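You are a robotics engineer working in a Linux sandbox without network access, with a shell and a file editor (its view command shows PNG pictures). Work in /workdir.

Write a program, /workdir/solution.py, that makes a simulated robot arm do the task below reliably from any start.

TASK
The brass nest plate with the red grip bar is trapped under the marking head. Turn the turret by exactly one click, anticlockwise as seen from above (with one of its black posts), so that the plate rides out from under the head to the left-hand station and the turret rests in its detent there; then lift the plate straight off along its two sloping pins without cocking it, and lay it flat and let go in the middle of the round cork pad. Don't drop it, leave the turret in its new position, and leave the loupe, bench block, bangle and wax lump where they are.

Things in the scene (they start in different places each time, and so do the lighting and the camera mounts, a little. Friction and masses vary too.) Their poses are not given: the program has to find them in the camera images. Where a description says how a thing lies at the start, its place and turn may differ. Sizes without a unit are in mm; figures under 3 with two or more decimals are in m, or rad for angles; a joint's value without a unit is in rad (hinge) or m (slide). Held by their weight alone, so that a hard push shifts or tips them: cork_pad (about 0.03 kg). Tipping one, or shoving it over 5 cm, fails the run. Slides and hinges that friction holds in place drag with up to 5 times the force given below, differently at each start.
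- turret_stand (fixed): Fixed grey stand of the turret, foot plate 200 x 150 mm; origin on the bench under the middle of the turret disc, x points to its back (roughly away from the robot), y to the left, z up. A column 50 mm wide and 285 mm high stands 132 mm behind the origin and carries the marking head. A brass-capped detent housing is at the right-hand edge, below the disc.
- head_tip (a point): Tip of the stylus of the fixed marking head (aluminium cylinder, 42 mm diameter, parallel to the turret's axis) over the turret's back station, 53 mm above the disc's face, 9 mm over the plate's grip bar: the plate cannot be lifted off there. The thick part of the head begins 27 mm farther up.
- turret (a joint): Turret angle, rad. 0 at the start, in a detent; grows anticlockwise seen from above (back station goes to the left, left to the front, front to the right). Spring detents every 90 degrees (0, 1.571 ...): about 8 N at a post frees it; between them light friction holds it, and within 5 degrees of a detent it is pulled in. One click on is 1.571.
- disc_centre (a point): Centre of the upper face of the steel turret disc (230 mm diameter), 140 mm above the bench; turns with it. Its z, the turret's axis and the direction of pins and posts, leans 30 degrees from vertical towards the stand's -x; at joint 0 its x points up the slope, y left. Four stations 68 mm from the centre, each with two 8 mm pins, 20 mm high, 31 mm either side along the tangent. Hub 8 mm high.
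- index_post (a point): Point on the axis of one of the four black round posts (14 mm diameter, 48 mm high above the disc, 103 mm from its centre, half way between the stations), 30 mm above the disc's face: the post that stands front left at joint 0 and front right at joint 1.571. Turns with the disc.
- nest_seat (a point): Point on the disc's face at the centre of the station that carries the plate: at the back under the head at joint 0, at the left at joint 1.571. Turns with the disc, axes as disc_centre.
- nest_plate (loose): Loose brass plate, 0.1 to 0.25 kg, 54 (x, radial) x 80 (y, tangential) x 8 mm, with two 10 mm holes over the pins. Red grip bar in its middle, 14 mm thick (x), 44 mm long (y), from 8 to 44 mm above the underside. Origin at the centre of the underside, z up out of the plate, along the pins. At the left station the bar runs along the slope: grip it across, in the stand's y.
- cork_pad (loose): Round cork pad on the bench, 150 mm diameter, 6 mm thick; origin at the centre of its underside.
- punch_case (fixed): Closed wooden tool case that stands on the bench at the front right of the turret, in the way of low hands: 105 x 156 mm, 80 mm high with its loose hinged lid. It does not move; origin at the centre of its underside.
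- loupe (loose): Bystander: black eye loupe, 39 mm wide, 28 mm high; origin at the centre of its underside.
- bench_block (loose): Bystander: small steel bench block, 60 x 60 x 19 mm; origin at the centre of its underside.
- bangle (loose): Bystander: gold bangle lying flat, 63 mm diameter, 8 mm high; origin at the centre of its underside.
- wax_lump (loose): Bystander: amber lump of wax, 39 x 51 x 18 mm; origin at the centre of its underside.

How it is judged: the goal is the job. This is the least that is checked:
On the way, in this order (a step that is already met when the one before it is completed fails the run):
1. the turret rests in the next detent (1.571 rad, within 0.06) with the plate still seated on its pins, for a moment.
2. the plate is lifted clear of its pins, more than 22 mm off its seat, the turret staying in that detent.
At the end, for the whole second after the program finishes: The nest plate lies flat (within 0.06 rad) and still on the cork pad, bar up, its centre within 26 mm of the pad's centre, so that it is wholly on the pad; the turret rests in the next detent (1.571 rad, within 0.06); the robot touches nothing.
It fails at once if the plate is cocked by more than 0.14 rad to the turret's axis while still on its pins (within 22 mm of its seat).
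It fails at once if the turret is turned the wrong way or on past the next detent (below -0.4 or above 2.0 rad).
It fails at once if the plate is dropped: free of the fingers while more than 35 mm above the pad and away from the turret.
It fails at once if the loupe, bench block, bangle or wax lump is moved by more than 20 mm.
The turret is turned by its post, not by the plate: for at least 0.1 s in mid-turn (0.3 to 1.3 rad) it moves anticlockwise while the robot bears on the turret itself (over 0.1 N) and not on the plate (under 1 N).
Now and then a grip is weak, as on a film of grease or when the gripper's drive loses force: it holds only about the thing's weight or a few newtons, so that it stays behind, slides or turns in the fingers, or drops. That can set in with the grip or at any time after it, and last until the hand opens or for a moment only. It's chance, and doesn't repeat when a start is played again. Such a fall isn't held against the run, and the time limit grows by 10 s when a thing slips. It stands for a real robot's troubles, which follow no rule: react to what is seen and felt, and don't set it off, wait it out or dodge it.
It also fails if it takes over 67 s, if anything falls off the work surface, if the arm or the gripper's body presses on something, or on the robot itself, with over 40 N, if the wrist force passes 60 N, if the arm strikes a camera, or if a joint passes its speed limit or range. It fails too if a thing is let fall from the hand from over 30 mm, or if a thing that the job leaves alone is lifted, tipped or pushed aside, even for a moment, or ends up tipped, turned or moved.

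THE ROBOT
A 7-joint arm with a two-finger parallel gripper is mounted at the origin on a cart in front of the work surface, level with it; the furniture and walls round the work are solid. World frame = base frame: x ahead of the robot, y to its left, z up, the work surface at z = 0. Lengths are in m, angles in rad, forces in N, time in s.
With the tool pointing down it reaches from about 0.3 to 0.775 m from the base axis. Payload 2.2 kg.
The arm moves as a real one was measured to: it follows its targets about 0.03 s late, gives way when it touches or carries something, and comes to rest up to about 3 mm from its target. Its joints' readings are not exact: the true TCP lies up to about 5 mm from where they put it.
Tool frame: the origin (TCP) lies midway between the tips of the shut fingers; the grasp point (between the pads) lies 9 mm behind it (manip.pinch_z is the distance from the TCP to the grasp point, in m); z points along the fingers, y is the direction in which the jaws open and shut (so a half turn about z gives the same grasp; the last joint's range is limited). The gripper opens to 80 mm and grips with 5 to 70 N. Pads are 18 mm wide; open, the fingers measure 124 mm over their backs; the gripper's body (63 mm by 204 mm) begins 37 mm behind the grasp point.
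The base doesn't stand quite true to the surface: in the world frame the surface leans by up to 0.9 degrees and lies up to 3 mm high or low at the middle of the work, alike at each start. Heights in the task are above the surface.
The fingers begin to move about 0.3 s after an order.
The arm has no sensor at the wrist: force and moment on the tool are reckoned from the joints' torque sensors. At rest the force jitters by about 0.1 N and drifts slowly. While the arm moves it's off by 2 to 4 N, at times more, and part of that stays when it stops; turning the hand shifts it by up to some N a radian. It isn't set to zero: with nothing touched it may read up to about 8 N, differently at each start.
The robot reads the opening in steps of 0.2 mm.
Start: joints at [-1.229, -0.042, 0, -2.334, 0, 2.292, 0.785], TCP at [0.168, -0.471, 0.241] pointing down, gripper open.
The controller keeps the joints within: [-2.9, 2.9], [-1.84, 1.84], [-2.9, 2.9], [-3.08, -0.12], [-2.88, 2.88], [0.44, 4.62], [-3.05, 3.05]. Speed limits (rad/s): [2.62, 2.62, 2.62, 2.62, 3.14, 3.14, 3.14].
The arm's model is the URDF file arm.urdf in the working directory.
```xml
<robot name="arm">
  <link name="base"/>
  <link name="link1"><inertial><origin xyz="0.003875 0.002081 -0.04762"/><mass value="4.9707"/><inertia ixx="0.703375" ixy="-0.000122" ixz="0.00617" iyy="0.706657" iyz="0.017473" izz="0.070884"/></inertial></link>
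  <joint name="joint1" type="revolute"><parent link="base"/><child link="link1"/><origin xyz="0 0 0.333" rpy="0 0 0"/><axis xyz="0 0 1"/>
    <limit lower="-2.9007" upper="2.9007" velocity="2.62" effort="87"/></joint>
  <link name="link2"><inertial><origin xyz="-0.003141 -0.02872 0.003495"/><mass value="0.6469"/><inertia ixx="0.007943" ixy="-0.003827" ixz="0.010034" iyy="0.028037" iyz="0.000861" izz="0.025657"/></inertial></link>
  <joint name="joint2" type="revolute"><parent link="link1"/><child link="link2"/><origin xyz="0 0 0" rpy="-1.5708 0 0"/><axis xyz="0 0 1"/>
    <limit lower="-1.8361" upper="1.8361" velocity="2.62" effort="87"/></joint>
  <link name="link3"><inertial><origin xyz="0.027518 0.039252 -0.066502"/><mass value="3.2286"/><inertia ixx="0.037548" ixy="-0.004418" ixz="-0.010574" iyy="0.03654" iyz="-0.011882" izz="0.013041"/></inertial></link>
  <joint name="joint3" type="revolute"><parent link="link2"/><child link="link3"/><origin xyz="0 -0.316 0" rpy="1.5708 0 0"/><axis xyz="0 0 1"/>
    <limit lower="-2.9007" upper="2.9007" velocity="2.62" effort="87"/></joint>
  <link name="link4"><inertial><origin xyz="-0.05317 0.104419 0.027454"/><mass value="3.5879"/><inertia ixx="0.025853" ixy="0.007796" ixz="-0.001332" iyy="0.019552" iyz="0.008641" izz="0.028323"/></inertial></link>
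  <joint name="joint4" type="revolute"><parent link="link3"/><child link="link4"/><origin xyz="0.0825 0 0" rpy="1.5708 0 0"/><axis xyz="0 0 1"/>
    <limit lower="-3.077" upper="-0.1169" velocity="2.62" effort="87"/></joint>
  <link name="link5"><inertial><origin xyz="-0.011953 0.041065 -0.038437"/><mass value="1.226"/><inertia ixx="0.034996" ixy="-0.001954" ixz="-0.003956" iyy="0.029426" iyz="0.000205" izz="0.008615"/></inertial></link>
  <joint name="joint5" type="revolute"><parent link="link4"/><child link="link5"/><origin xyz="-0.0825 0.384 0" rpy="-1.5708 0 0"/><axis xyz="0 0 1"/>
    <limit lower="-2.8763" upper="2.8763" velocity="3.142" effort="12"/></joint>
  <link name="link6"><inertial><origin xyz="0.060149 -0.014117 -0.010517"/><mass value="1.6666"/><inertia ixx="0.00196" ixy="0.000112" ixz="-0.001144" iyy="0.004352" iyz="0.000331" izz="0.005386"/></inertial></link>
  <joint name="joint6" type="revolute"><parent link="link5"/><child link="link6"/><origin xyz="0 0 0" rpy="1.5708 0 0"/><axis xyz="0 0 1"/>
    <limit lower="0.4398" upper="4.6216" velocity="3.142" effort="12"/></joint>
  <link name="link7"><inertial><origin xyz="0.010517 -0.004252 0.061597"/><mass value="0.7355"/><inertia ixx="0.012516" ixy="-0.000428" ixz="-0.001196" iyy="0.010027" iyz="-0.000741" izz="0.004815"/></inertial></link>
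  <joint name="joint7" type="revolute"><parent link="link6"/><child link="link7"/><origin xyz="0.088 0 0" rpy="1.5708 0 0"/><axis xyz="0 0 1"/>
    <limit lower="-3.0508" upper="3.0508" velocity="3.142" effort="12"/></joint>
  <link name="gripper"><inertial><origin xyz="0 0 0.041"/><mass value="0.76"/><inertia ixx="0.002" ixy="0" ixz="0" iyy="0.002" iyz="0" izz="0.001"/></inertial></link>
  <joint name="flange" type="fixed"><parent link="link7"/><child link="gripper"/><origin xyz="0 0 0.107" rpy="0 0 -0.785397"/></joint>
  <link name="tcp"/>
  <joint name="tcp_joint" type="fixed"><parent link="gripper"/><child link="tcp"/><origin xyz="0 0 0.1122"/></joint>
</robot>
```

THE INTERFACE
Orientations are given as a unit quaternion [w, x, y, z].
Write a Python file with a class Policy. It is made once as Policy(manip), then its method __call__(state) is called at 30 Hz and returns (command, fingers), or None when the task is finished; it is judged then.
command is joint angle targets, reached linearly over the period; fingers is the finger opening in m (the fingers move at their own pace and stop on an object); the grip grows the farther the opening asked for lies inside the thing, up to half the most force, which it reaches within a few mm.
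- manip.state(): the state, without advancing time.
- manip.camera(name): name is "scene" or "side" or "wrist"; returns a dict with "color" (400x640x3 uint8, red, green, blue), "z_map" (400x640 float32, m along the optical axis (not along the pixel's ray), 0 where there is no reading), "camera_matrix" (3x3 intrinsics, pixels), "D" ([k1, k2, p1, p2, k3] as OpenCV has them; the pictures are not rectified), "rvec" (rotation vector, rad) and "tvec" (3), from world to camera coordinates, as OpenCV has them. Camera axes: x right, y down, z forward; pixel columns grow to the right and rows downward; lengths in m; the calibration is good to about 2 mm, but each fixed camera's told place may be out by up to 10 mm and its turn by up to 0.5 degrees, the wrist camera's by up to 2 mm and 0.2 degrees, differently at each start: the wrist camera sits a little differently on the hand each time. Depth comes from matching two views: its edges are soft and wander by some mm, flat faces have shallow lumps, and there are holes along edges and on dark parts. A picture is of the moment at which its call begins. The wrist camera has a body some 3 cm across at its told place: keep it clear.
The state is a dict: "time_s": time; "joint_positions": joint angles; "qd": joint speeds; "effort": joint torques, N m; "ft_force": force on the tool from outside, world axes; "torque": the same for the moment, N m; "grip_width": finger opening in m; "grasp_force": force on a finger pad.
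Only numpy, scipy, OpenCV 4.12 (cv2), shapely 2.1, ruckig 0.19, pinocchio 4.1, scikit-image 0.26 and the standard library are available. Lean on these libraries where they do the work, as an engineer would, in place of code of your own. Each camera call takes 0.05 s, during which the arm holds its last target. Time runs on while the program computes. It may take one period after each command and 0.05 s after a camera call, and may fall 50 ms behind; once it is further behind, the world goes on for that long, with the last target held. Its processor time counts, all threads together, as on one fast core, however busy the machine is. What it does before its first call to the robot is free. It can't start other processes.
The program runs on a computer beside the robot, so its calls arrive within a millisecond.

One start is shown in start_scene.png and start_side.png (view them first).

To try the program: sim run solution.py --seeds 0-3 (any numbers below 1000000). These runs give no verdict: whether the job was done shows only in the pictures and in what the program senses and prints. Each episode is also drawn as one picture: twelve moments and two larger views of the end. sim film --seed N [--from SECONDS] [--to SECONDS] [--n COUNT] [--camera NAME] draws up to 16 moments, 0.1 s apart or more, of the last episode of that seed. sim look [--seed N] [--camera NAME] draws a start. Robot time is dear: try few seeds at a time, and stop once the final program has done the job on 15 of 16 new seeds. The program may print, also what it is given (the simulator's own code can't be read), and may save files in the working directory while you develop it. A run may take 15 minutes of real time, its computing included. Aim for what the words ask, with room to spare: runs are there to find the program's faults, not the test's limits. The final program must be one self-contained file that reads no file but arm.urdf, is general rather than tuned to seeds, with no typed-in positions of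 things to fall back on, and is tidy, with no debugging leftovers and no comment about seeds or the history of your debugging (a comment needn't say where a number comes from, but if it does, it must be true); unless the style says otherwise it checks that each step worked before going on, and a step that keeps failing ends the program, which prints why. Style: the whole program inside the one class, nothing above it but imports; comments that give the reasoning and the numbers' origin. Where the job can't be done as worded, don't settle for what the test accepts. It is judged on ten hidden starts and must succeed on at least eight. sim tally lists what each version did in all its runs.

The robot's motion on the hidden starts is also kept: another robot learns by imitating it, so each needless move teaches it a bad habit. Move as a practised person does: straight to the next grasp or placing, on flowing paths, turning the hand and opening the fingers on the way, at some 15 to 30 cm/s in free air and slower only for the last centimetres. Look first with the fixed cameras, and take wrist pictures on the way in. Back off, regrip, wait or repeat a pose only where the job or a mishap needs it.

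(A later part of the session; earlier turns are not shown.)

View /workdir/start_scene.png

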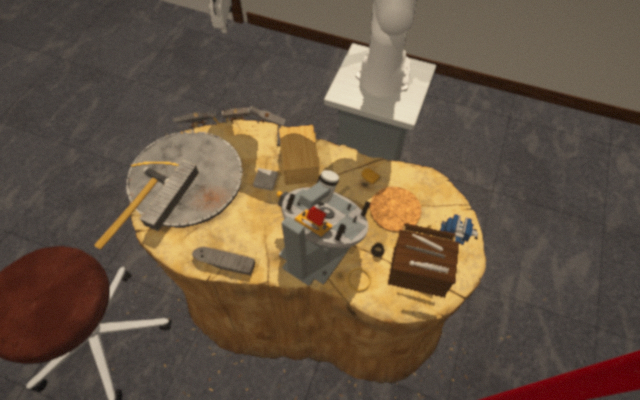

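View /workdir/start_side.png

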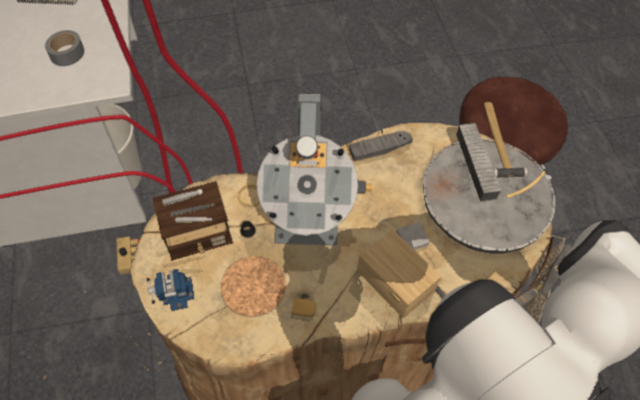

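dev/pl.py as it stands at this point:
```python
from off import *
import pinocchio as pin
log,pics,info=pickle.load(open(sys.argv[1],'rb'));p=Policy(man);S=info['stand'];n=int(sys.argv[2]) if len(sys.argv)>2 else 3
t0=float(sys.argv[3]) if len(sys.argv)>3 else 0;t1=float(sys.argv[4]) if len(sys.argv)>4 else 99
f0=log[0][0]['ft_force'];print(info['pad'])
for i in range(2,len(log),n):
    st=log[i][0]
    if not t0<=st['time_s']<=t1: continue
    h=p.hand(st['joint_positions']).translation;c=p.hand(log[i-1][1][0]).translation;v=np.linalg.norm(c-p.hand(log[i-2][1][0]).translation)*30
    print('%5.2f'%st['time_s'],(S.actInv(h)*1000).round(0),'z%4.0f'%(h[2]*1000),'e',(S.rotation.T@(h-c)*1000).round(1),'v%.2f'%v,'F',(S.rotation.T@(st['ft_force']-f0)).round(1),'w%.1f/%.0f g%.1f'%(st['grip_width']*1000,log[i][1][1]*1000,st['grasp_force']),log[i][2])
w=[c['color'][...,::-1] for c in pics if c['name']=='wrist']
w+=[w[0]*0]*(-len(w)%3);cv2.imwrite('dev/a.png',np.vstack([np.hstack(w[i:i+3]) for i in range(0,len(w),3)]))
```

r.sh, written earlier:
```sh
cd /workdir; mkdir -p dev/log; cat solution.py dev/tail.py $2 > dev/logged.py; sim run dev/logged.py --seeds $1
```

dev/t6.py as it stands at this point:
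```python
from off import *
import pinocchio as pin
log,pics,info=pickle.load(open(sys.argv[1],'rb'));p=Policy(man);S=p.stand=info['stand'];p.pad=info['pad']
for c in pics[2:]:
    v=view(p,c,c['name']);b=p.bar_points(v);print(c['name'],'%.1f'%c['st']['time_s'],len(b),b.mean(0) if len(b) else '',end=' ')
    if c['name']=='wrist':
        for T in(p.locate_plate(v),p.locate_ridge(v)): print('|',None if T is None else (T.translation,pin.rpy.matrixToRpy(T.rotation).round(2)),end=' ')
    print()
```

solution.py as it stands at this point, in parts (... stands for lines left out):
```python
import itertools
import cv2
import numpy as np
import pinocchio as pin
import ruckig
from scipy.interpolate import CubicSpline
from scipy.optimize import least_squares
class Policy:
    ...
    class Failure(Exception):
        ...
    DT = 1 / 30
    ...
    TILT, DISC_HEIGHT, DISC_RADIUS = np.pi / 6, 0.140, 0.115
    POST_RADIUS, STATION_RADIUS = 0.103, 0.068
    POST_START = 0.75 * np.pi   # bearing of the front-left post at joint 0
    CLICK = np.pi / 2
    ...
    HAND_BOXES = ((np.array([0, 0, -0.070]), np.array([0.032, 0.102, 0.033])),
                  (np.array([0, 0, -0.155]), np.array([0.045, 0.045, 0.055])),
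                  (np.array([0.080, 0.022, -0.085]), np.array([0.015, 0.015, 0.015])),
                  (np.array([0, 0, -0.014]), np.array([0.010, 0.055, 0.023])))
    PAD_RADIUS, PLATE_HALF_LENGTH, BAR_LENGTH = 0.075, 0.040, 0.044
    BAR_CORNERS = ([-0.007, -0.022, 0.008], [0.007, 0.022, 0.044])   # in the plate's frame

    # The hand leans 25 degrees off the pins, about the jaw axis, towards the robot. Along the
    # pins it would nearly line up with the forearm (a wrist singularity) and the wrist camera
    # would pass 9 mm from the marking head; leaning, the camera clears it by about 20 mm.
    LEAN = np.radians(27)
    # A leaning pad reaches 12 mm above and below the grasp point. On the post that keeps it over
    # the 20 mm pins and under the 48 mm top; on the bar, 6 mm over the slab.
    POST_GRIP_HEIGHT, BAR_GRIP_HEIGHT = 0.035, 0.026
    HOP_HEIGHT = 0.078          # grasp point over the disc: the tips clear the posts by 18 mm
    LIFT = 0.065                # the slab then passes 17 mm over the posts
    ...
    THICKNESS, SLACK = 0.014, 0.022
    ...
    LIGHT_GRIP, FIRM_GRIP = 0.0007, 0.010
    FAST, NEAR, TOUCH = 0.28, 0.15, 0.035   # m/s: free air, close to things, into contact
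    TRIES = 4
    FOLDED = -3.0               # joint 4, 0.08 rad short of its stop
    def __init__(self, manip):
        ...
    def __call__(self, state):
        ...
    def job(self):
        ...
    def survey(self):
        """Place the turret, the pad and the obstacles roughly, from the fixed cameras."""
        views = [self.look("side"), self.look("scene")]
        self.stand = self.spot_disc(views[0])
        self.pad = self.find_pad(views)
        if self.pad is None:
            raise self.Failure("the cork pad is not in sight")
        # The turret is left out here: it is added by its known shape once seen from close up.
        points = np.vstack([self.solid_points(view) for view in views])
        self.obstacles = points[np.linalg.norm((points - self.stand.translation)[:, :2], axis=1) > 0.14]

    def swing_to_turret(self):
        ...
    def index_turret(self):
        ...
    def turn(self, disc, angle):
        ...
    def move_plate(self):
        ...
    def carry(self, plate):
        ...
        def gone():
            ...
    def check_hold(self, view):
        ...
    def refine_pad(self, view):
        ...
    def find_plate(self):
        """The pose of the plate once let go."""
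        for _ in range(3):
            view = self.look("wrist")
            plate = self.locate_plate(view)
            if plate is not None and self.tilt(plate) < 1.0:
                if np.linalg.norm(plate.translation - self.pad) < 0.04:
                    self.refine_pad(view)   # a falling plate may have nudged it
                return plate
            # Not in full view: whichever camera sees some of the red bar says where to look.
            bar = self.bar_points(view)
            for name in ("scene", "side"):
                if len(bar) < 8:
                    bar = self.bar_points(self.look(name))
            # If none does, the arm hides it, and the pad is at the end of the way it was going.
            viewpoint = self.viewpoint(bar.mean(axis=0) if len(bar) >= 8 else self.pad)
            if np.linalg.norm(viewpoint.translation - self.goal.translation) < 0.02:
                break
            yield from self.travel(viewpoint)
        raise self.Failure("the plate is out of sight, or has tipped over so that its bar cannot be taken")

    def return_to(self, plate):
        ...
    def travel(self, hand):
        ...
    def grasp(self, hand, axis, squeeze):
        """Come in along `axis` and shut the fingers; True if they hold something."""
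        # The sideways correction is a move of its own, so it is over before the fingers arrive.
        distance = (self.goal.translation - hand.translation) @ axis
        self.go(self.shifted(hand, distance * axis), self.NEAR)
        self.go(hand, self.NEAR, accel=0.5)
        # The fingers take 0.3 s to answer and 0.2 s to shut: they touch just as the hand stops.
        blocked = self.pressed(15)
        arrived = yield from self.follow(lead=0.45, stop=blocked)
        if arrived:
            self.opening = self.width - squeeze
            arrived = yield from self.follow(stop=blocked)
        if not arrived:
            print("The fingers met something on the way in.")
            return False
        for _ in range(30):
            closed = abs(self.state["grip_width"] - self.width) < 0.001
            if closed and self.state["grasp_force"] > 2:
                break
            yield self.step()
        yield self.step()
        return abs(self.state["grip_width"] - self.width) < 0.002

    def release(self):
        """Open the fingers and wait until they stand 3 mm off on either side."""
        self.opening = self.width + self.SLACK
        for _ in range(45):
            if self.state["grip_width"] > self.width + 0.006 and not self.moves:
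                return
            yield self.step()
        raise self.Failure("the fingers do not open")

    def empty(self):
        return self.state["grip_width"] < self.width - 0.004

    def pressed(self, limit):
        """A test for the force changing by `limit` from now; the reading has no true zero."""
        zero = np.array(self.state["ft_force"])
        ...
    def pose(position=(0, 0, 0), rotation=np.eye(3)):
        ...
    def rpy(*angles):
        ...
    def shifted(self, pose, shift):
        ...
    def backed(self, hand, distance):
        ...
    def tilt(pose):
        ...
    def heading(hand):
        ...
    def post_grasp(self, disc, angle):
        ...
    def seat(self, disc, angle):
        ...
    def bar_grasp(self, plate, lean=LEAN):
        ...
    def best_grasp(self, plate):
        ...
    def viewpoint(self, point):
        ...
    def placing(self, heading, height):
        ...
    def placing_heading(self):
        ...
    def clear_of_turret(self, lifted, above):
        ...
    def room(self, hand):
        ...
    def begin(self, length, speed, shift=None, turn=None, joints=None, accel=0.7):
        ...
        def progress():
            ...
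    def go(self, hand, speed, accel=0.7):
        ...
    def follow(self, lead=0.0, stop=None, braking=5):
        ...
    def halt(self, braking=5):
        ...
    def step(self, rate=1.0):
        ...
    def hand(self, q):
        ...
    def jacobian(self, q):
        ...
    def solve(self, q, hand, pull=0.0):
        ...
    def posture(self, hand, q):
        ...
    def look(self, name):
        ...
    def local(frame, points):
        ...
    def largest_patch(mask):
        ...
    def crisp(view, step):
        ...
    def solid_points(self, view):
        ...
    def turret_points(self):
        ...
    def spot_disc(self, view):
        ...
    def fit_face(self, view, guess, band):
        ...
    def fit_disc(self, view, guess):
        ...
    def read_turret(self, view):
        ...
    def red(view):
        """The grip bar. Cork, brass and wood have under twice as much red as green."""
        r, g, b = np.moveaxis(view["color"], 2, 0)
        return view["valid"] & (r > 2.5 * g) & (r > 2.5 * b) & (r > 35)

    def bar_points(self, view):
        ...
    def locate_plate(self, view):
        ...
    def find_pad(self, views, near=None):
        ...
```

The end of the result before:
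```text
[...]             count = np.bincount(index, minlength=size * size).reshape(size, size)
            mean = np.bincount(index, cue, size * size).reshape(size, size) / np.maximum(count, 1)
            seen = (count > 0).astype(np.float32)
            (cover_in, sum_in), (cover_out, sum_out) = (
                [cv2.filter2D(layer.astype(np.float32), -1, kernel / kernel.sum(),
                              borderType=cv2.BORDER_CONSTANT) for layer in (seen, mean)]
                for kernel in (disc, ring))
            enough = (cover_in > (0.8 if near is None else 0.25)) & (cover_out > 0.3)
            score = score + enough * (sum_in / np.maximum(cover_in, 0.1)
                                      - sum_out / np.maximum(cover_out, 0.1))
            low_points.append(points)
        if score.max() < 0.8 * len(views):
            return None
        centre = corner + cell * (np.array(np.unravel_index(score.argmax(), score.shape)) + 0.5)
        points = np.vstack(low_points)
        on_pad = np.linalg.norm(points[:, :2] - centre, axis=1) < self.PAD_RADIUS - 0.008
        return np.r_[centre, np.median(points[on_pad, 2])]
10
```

```bash
cd /workdir; python - <<'E'
s=open('solution.py').read()
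def one(a,b):
    global s
    assert s.count(a)==1,a
    s=s.replace(a,b)
def rep(a,b,new):
    global s
    i=s.index(a);j=s.index(b,i);s=s[:i]+new+s[j:]
rep("    # The hand leans 25","    LEAN =","""    # The hand leans 27 degrees off the pins, about the jaw axis, towards the robot. Along the
    # pins it would nearly line up with the forearm (a wrist singularity). Leaning also draws it
    # back from the marking head: by the boxes above the camera clears it by 13 mm, the body by 17.
""")
rep("        for _ in range(30):\n            closed","    def release","""        if (yield from self.shut()) and self.state["grasp_force"] < 5:
            print("The grip feels weak; gripping again.")
            yield from self.release()
            self.opening = self.width - squeeze
            yield from self.shut()
        return self.holding()

    def shut(self):
        \"\"\"Wait until the pads press, or have been shut for 0.3 s; True if they hold something.\"\"\"
        shut_for = 0
        for _ in range(45):
            yield self.step()
            shut_for += self.state["grip_width"] < self.width + 0.003
            if shut_for > 9 or (shut_for and self.state["grasp_force"] > 10):
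                break
        return self.holding()

""")
one('''    def empty(self):''','''    def holding(self):
        return abs(self.state["grip_width"] - self.width) < 0.003 and self.state["grasp_force"] > 0.2

    def empty(self):''')
one('''        self.obstacles = points[np.linalg.norm((points - self.stand.translation)[:, :2], axis=1) > 0.14]
''','''        from_turret = np.linalg.norm((points - self.stand.translation)[:, :2], axis=1)
        self.obstacles = points[from_turret > 0.14]
''')
one('"the plate is out of sight, or has tipped over so that its bar cannot be taken"','"the plate is out of sight, or lies tipped over on its bar"')
one("Cork, brass and wood have under twice as much red as green.","Nothing else on the bench is so purely red over so large a patch.")
open('solution.py','w').write(s)
E
awk 'length>104' solution.py; sed -n 296,420p solution.py
rm -rf dev/lock; mkdir dev/lock; (cat dev/inj.py; echo "MODES=[('plate',.1,.4,.0146)]") > dev/inj1.py; sh dev/r.sh 32 dev/inj1.py;  (cat dev/inj.py; echo "MODES=[('plate',.5,.57,.0145)]") > dev/inj1.py; sh dev/r.sh 34 dev/inj1.py; sh dev/r.sh 12
```

```text
        end to end, or a little askew. Returns the plate's frame with x along the jaws, the hand and the width."""
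        axes = self.rpy(np.pi, -self.LEAN - (point[2] > 0.08) * self.TILT, np.arctan2(point[1], point[0]))
        return min(np.linalg.norm(np.maximum(np.abs(points - centre) - half, 0), axis=1).min(initial=0.1)
        """Run the moves until `lead` s before their end. If stop() comes true, halt and return False."""
                or np.linalg.norm(pin.log3(offset.rotation)) > 0.2):
            yield from self.travel(self.backed(hand, 0.06))
            turned, hand, self.width = self.best_grasp((yield from self.find_plate()))
        yield from self.release()
        return turned, hand

    def travel(self, hand):
        """Move the empty hand to a pose near the work, over the turret's posts if need be."""
        for share in np.linspace(0, 1, 9)[1:-1]:
            if self.room(pin.SE3.Interpolate(self.goal, hand, share)) < 0.01:
                height = max(self.goal.translation[2], hand.translation[2], 0.19)
                for pose in (self.goal, hand):
                    self.go(self.pose([*pose.translation[:2], height], pose.rotation), self.FAST)
                    yield from self.follow(lead=0.25)
                break
        self.go(hand, self.FAST)
        if not (yield from self.follow(stop=self.pressed(20))):
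            raise self.Failure("the hand met something on its way to the plate")

    def grasp(self, hand, axis, squeeze):
        """Come in along `axis` and shut the fingers; True if they hold something."""
        # The sideways correction is a move of its own, so it is over before the fingers arrive.
        distance = (self.goal.translation - hand.translation) @ axis
        self.go(self.shifted(hand, distance * axis), self.NEAR)
        self.go(hand, self.NEAR, accel=0.5)
        # The fingers take 0.3 s to answer and 0.2 s to shut: they touch just as the hand stops.
        blocked = self.pressed(15)
        arrived = yield from self.follow(lead=0.45, stop=blocked)
        if arrived:
            self.opening = self.width - squeeze
            arrived = yield from self.follow(stop=blocked)
        if not arrived:
            print("The fingers met something on the way in.")
            return False
        if (yield from self.shut()) and self.state["grasp_force"] < 5:
            print("The grip feels weak; gripping again.")
            yield from self.release()
            self.opening = self.width - squeeze
            yield from self.shut()
        return self.holding()

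    def shut(self):
        """Wait until the pads press, or have been shut for 0.3 s; True if they hold something."""
        shut_for = 0
        for _ in range(45):
            yield self.step()
            shut_for += self.state["grip_width"] < self.width + 0.003
            if shut_for > 9 or (shut_for and self.state["grasp_force"] > 10):
                break
        return self.holding()

    def release(self):
        """Open the fingers and wait until they stand 3 mm off on either side."""
        self.opening = self.width + self.SLACK
        for _ in range(45):
            if self.state["grip_width"] > self.width + 0.006 and not self.moves:
                return
            yield self.step()
        raise self.Failure("the fingers do not open")

    def holding(self):
        return abs(self.state["grip_width"] - self.width) < 0.003 and self.state["grasp_force"] > 0.2

    def empty(self):
        return self.state["grip_width"] < self.width - 0.004

    def pressed(self, limit):
        """A test for the force changing by `limit` from now; the reading has no true zero."""
        zero = np.array(self.state["ft_force"])
        return lambda: np.linalg.norm(self.state["ft_force"] - zero) > limit

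    # ------------------------------------------------------------------ where the hand goes

    @staticmethod
    def pose(position=(0, 0, 0), rotation=np.eye(3)):
        return pin.SE3(np.array(rotation, float), np.array(position, float))

    @staticmethod
    def rpy(*angles):
        return pin.rpy.rpyToMatrix(np.array(angles, float))

    def shifted(self, pose, shift):
        return self.pose(pose.translation + shift, pose.rotation)

    def backed(self, hand, distance):
        return self.shifted(hand, -distance * hand.rotation[:, 2])

    @staticmethod
    def tilt(pose):
        return np.arccos(np.clip(pose.rotation[2, 2], -1, 1))

    @staticmethod
    def heading(hand):
        """Bearing of the hand's wrist-camera side, from its jaw axis, which stays about level."""
        return np.arctan2(hand.rotation[0, 1], -hand.rotation[1, 1])

    def post_grasp(self, disc, angle):
        """The jaws start 15 degrees off the post's path, so that a pad pushes it squarely out of
        the detent however weak the grip, and come round to the plate's heading by the end."""
        bearing = self.POST_START + angle
        return disc * self.pose([self.POST_RADIUS * np.cos(bearing),
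                                 self.POST_RADIUS * np.sin(bearing), self.POST_GRIP_HEIGHT],
                                self.rpy(np.pi, -self.LEAN, (angle - self.CLICK) / 3))

    def seat(self, disc, angle):
        return (disc * self.pose(rotation=self.rpy(0, 0, angle))
                * self.pose([self.STATION_RADIUS, 0, 0]))

    def bar_grasp(self, plate, lean=LEAN):
        """Jaws along the plate's x, over its centre of mass, the wrist camera on its -y side."""
        return plate * self.pose([0, 0, self.BAR_GRIP_HEIGHT], self.rpy(np.pi, -lean, -np.pi / 2))

    def best_grasp(self, plate):
        """The grasp for a plate that has slipped: in reach, with 10 mm of room (or the most), and
        the least turn away. Beside the turret the wide hand may only fit with the bar taken
        end to end, or a little askew. Returns the plate's frame with x along the jaws, the hand and the width."""
        options = []
        for quarter, skew in itertools.product(range(4), (0, -0.35, 0.35)):
            turned = plate * self.pose(rotation=self.rpy(0, 0, quarter * np.pi / 2 + skew))
            width = self.BAR_LENGTH if quarter % 2 else self.THICKNESS
            for lean in (self.LEAN, 0, np.pi / 4, -self.LEAN):
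                hand = self.bar_grasp(turned, lean)
                turn = np.linalg.norm(pin.log3(hand.actInv(self.goal).rotation))
                room = min(self.room(hand), self.room(self.backed(hand, 0.06)), 0.010)
                if room > 0.003 and turn < 2.5:
seed 32: ran (19.84 s, 0.06 s of it while the program computed)
  peaks (forces smoothed over 0.04 s; joint_speed as a share of its limit): {'wrist_N': 16.57, 'joint_speed': 0.61}
  printed:
    MODE ('plate', 0.1, 0.4, 0.0146)
    The plate slipped out of the grip.
    The fingers met something on the way in.
    Stopped: the plate is out of sight, or lies tipped over on its bar
    dev/log/1799215459139714320.pkl
seed 32 drawn, picture: /workdir/pics/film_48_32.png
1 run
seed 34: ran (17.18 s, 0.07 s of it while the program computed)
  peaks (forces smoothed over 0.04 s; joint_speed as a share of its limit): {'wrist_N': 9.18, 'joint_speed': 0.53}
  printed:
    MODE ('plate', 0.5, 0.57, 0.0145)
    The plate slipped out of the grip.
    Done: the turret is one click on and the plate lies on the pad.
    dev/log/1799215490131798808.pkl
seed 34 drawn, picture: /workdir/pics/film_49_34.png
1 run
seed 12: ran (13.42 s, 0.07 s of it while the program computed)
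  peaks (forces smoothed over 0.04 s; joint_speed as a share of its limit): {'wrist_N': 12.86, 'joint_speed': 0.54}
  printed:
    Done: the turret is one click on and the plate lies on the pad.
    dev/log/1799215515766717217.pkl
seed 12 drawn, picture: /workdir/pics/film_50_12.png
1 run
```

```bash
cd /workdir; sed -i 's/(p.locate_plate(v),p.locate_ridge(v))/(p.locate_plate(v),)/' dev/t6.py; python dev/t6.py dev/log/1799215459139714320.pkl; python dev/pl.py dev/log/1799215459139714320.pkl 6 8 | sed 's/move_plate.//'
```

View /workdir/dev/a.png

```text
wrist 3.1 829 [0.5332 0.0538 0.2029] | (array([0.5539, 0.0526, 0.1728]), array([-0.01,  0.52,  2.99])) 
wrist 7.3 862 [0.4832 0.1234 0.1752] | (array([0.5036, 0.1219, 0.139 ]), array([ 0.52,  0.  , -1.71])) 
wrist 8.9 831 [0.4652 0.1295 0.1851] | (array([0.4636, 0.1304, 0.1427]), array([-0.09,  0.03, -1.64])) 
wrist 9.7 555 [0.4577 0.1248 0.1871] | (array([0.4591, 0.1298, 0.1431]), array([-0.12,  0.14, -1.71])) 
wrist 11.6 886 [0.4652 0.1242 0.1825] | (array([0.4629, 0.1289, 0.1431]), array([-0.13,  0.14, -1.81])) 
wrist 14.8 1 [0.6531 0.2323 0.0863] | None 
scene 14.9 0  
side 14.9 0  
wrist 18.4 1 [0.583  0.2999 0.0071] | None 
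scene 18.4 0  
side 18.5 0  
[0.4625 0.2375 0.0065]
 8.12 [-1. 66. 26.] z 162 e [-0.2 -0.7 -0.3] v0.03 F [-1.  -0.1  1.3] w34.9/4 g0.0 grasp/follow
 8.32 [-1. 66. 25.] z 161 e [-0.3 -0.4 -0.5] v0.00 F [-0.9 -0.1  2. ] w17.0/4 g0.0 grasp/shut
 8.53 [-0. 66. 26.] z 162 e [-0.1 -0.6 -3.9] v0.06 F [-1.3 -0.2 -0.2] w13.8/4 g35.0 carry/follow
 8.72 [ 1. 66. 44.] z 178 e [ 1.  -0.7 -6.6] v0.12 F [ 0.2 -0.5 -0.7] w13.8/4 g35.0 carry/follow
 8.93 [ 1. 67. 71.] z 202 e [ 1.3  0.1 -3.8] v0.12 F [-1.2 -0.9  1.7] w14.5/4 g0.0 carry/halt
 9.18 [ 0. 66. 82.] z 211 e [ 0.6 -0.5 -0.3] v0.00 F [-0.9  0.6  1.7] w7.1/36 g0.0 release
 9.38 [ 0. 67. 82.] z 210 e [ 0.3 -0.4 -0.4] v0.00 F [-0.8  0.4  1.7] w3.9/36 g0.0 release
 9.57 [ 0. 67. 82.] z 210 e [ 0.3 -0.4 -0.4] v0.00 F [-0.9  0.3  1.4] w13.3/36 g0.0 release
 9.82 [ 0. 66. 82.] z 210 e [ 0.3 -0.6 -0.4] v0.00 F [-0.9  0.7  1.4] w34.9/66 g0.0 return_to/travel/follow
10.03 [-1. 64. 82.] z 210 e [-0.6 -4.9 -1.2] v0.02 F [-1.3  1.   1.2] w35.9/66 g0.0 return_to/travel/follow
10.22 [-2. 70. 85.] z 212 e [-0.7 -2.2  0.6] v0.02 F [-0.7  2.1  0.4] w51.7/66 g0.0 return_to/travel/follow
10.43 [-3. 73. 85.] z 212 e [-1.  -3.3 -0.2] v0.02 F [-0.3  1.1  1. ] w65.4/66 g0.0 return_to/travel/follow
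10.62 [-4. 77. 87.] z 213 e [-1.7 -2.4  0.5] v0.02 F [-1.5  0.6 -0.4] w65.9/66 g0.0 return_to/travel/follow
10.82 [-6. 81. 89.] z 214 e [-2.2 -3.6  0.3] v0.03 F [-1.2 -1.   0.8] w65.9/66 g0.0 return_to/travel/follow
11.03 [-6. 87. 91.] z 215 e [-1.4 -3.3  0.3] v0.03 F [-0.9  0.5  0.5] w65.9/66 g0.0 return_to/travel/follow
11.22 [-7. 92. 92.] z 216 e [-1.3 -3.1 -0. ] v0.02 F [ 0.6 -0.5  2.2] w65.9/66 g0.0 return_to/travel/follow
11.43 [-6. 96. 93.] z 217 e [ 0.3 -2.4 -0.8] v0.01 F [-0.8  0.5  2.3] w65.9/66 g0.0 return_to/travel/follow
11.68 [-6. 98. 93.] z 217 e [ 0.  -0.3 -0.4] v0.00 F [-0.7  1.2  2.1] w65.9/36 g0.0 grasp/follow
11.88 [-7. 99. 91.] z 215 e [0.  0.2 4.1] v0.07 F [-1.1  0.9  1.9] w65.9/36 g0.0 grasp/follow
12.07 [-11.  98.  68.] z 193 e [-0.3 -0.9  3.8] v0.12 F [-0.9  1.   1.4] w56.8/36 g0.0 grasp/follow
12.28 [-15.  97.  48.] z 173 e [-1.1 -1.1 -0.9] v0.04 F [-1.6 -0.7  1. ] w38.1/36 g0.0 grasp/follow
12.47 [-14.  97.  46.] z 172 e [ 0.1  0.7 -0.9] v0.01 F [-2.5  1.5  0.3] w35.9/36 g0.0 grasp/follow
12.68 [-14.  94.  46.] z 172 e [ 1.   0.4 -0.7] v0.01 F [-1.7  1.4  1. ] w35.9/36 g0.0 grasp/follow
12.88 [-14.  93.  46.] z 172 e [ 0.7  0.8 -0.9] v0.01 F [-1.   2.7  0.2] w35.9/36 g0.0 grasp/follow
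13.07 [-14.  90.  46.] z 172 e [ 1.1  0.6 -0.8] v0.01 F [-0.9  1.8  0.6] w35.9/36 g0.0 grasp/follow
13.28 [-14.  88.  46.] z 172 e [ 1.8  0.6 -0.5] v0.01 F [-1.1  3.1  2.1] w35.9/36 g0.0 grasp/follow
13.47 [-15.  86.  45.] z 171 e [ 1.2  0.1 -1.1] v0.01 F [-2.4  1.9  0.4] w35.9/36 g0.0 grasp/follow
13.68 [-14.  83.  45.] z 171 e [ 1.6  0.2 -1. ] v0.01 F [-4.   2.   0.9] w35.9/36 g0.0 grasp/follow
13.88 [-12.  87.  43.] z 171 e [ 3.6  6.1 -2.3] v0.01 F [ 2.3 14.1 -5.2] w35.9/36 g0.0 grasp/follow/halt
14.07 [-19.  90.  45.] z 169 e [-2.2  8.9 -0.6] v0.00 F [-5.  12.   0.5] w35.9/36 g0.0 follow
14.28 [-20.  91.  48.] z 171 e [-7.7  8.  -6.6] v0.10 F [-8.5 12.2 -3.5] w35.9/36 g0.0 follow
14.47 [-4. 93. 75.] z 203 e [-3.4  5.9 -4.6] v0.15 F [-2.1  8.3  0.6] w35.9/36 g0.0 follow
14.68 [ 9. 89. 99.] z 230 e [ 1.4 -0.7  0.6] v0.05 F [-2.   1.8  1.5] w35.9/36 g0.0 follow
15.03 [ 9. 90. 99.] z 230 e [ 0.2  0.  -0.2] v0.00 F [-2.1  2.1  0.2] w35.9/36 g0.0 find_plate/travel/follow
15.22 [ 8. 90. 99.] z 229 e [ 1.5 -0.6  0.4] v0.02 F [-2.8  1.8  1.7] w35.9/36 g0.0 find_plate/travel/follow
15.43 [ 3. 93. 95.] z 223 e [ 1.9 -0.2 -1.1] v0.04 F [-2.6  1.   1.7] w35.9/36 g0.0 find_plate/travel/follow
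15.62 [-5. 98. 93.] z 217 e [ 1.7  0.8 -0.1] v0.05 F [-2.5  1.1  0.5] w35.9/36 g0.0 find_plate/travel/follow
15.82 [-14. 101.  89.] z 210 e [ 1.6  0.5 -0.5] v0.05 F [-1.8  0.2  0. ] w35.9/36 g0.0 find_plate/travel/follow
16.02 [-22. 105.  86.] z 203 e [ 1.7  0.6 -0.4] v0.05 F [-0.   0.9  0.4] w35.9/36 g0.0 find_plate/travel/follow
16.23 [-30. 108.  83.] z 196 e [ 1.4  0.6 -0.4] v0.05 F [-0.3  0.6 -0. ] w35.9/36 g0.0 find_plate/travel/follow
16.43 [-38. 112.  79.] z 190 e [ 1.4  0.5 -0.5] v0.05 F [ 0.1 -0.5  0. ] w35.9/36 g0.0 find_plate/travel/follow
16.62 [-46. 115.  76.] z 183 e [ 1.3  0.5 -0.5] v0.05 F [ 0.7 -0.1  1.2] w35.9/36 g0.0 find_plate/travel/follow
16.82 [-54. 119.  73.] z 176 e [ 1.3  0.4 -0.6] v0.05 F [ 0.8 -0.7  0.8] w35.9/36 g0.0 find_plate/travel/follow
17.02 [-62. 122.  70.] z 169 e [ 1.3  0.3 -0.6] v0.05 F [ 0.9 -0.   0.6] w35.9/36 g0.0 find_plate/travel/follow
17.23 [-70. 126.  67.] z 162 e [ 1.   0.6 -0.4] v0.05 F [-0.8 -1.9  0.1] w35.9/36 g0.0 find_plate/travel/follow
17.43 [-78. 129.  63.] z 156 e [ 1.7  0.6 -0.5] v0.05 F [ 1.  -0.6  0.6] w35.9/36 g0.0 find_plate/travel/follow
17.62 [-84. 131.  61.] z 151 e [ 0.2  0.4 -0.4] v0.02 F [ 0.4 -1.2  0.6] w35.9/36 g0.0 find_plate/travel/follow
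17.82 [-88. 133.  59.] z 147 e [ 0.6  0.3 -0.6] v0.02 F [ 0.6  0.7 -0.9] w35.9/36 g0.0 find_plate/travel/follow
18.02 [-92. 135.  57.] z 143 e [ 0.7 -0.2 -0.8] v0.03 F [-0.   0.8 -1.7] w35.9/36 g0.0 find_plate/travel/follow
18.23 [-96. 134.  56.] z 141 e [ 0.7 -1.9 -0.3] v0.01 F [ 2.3  1.3 -0.2] w35.9/36 g0.0 find_plate/travel/follow
```

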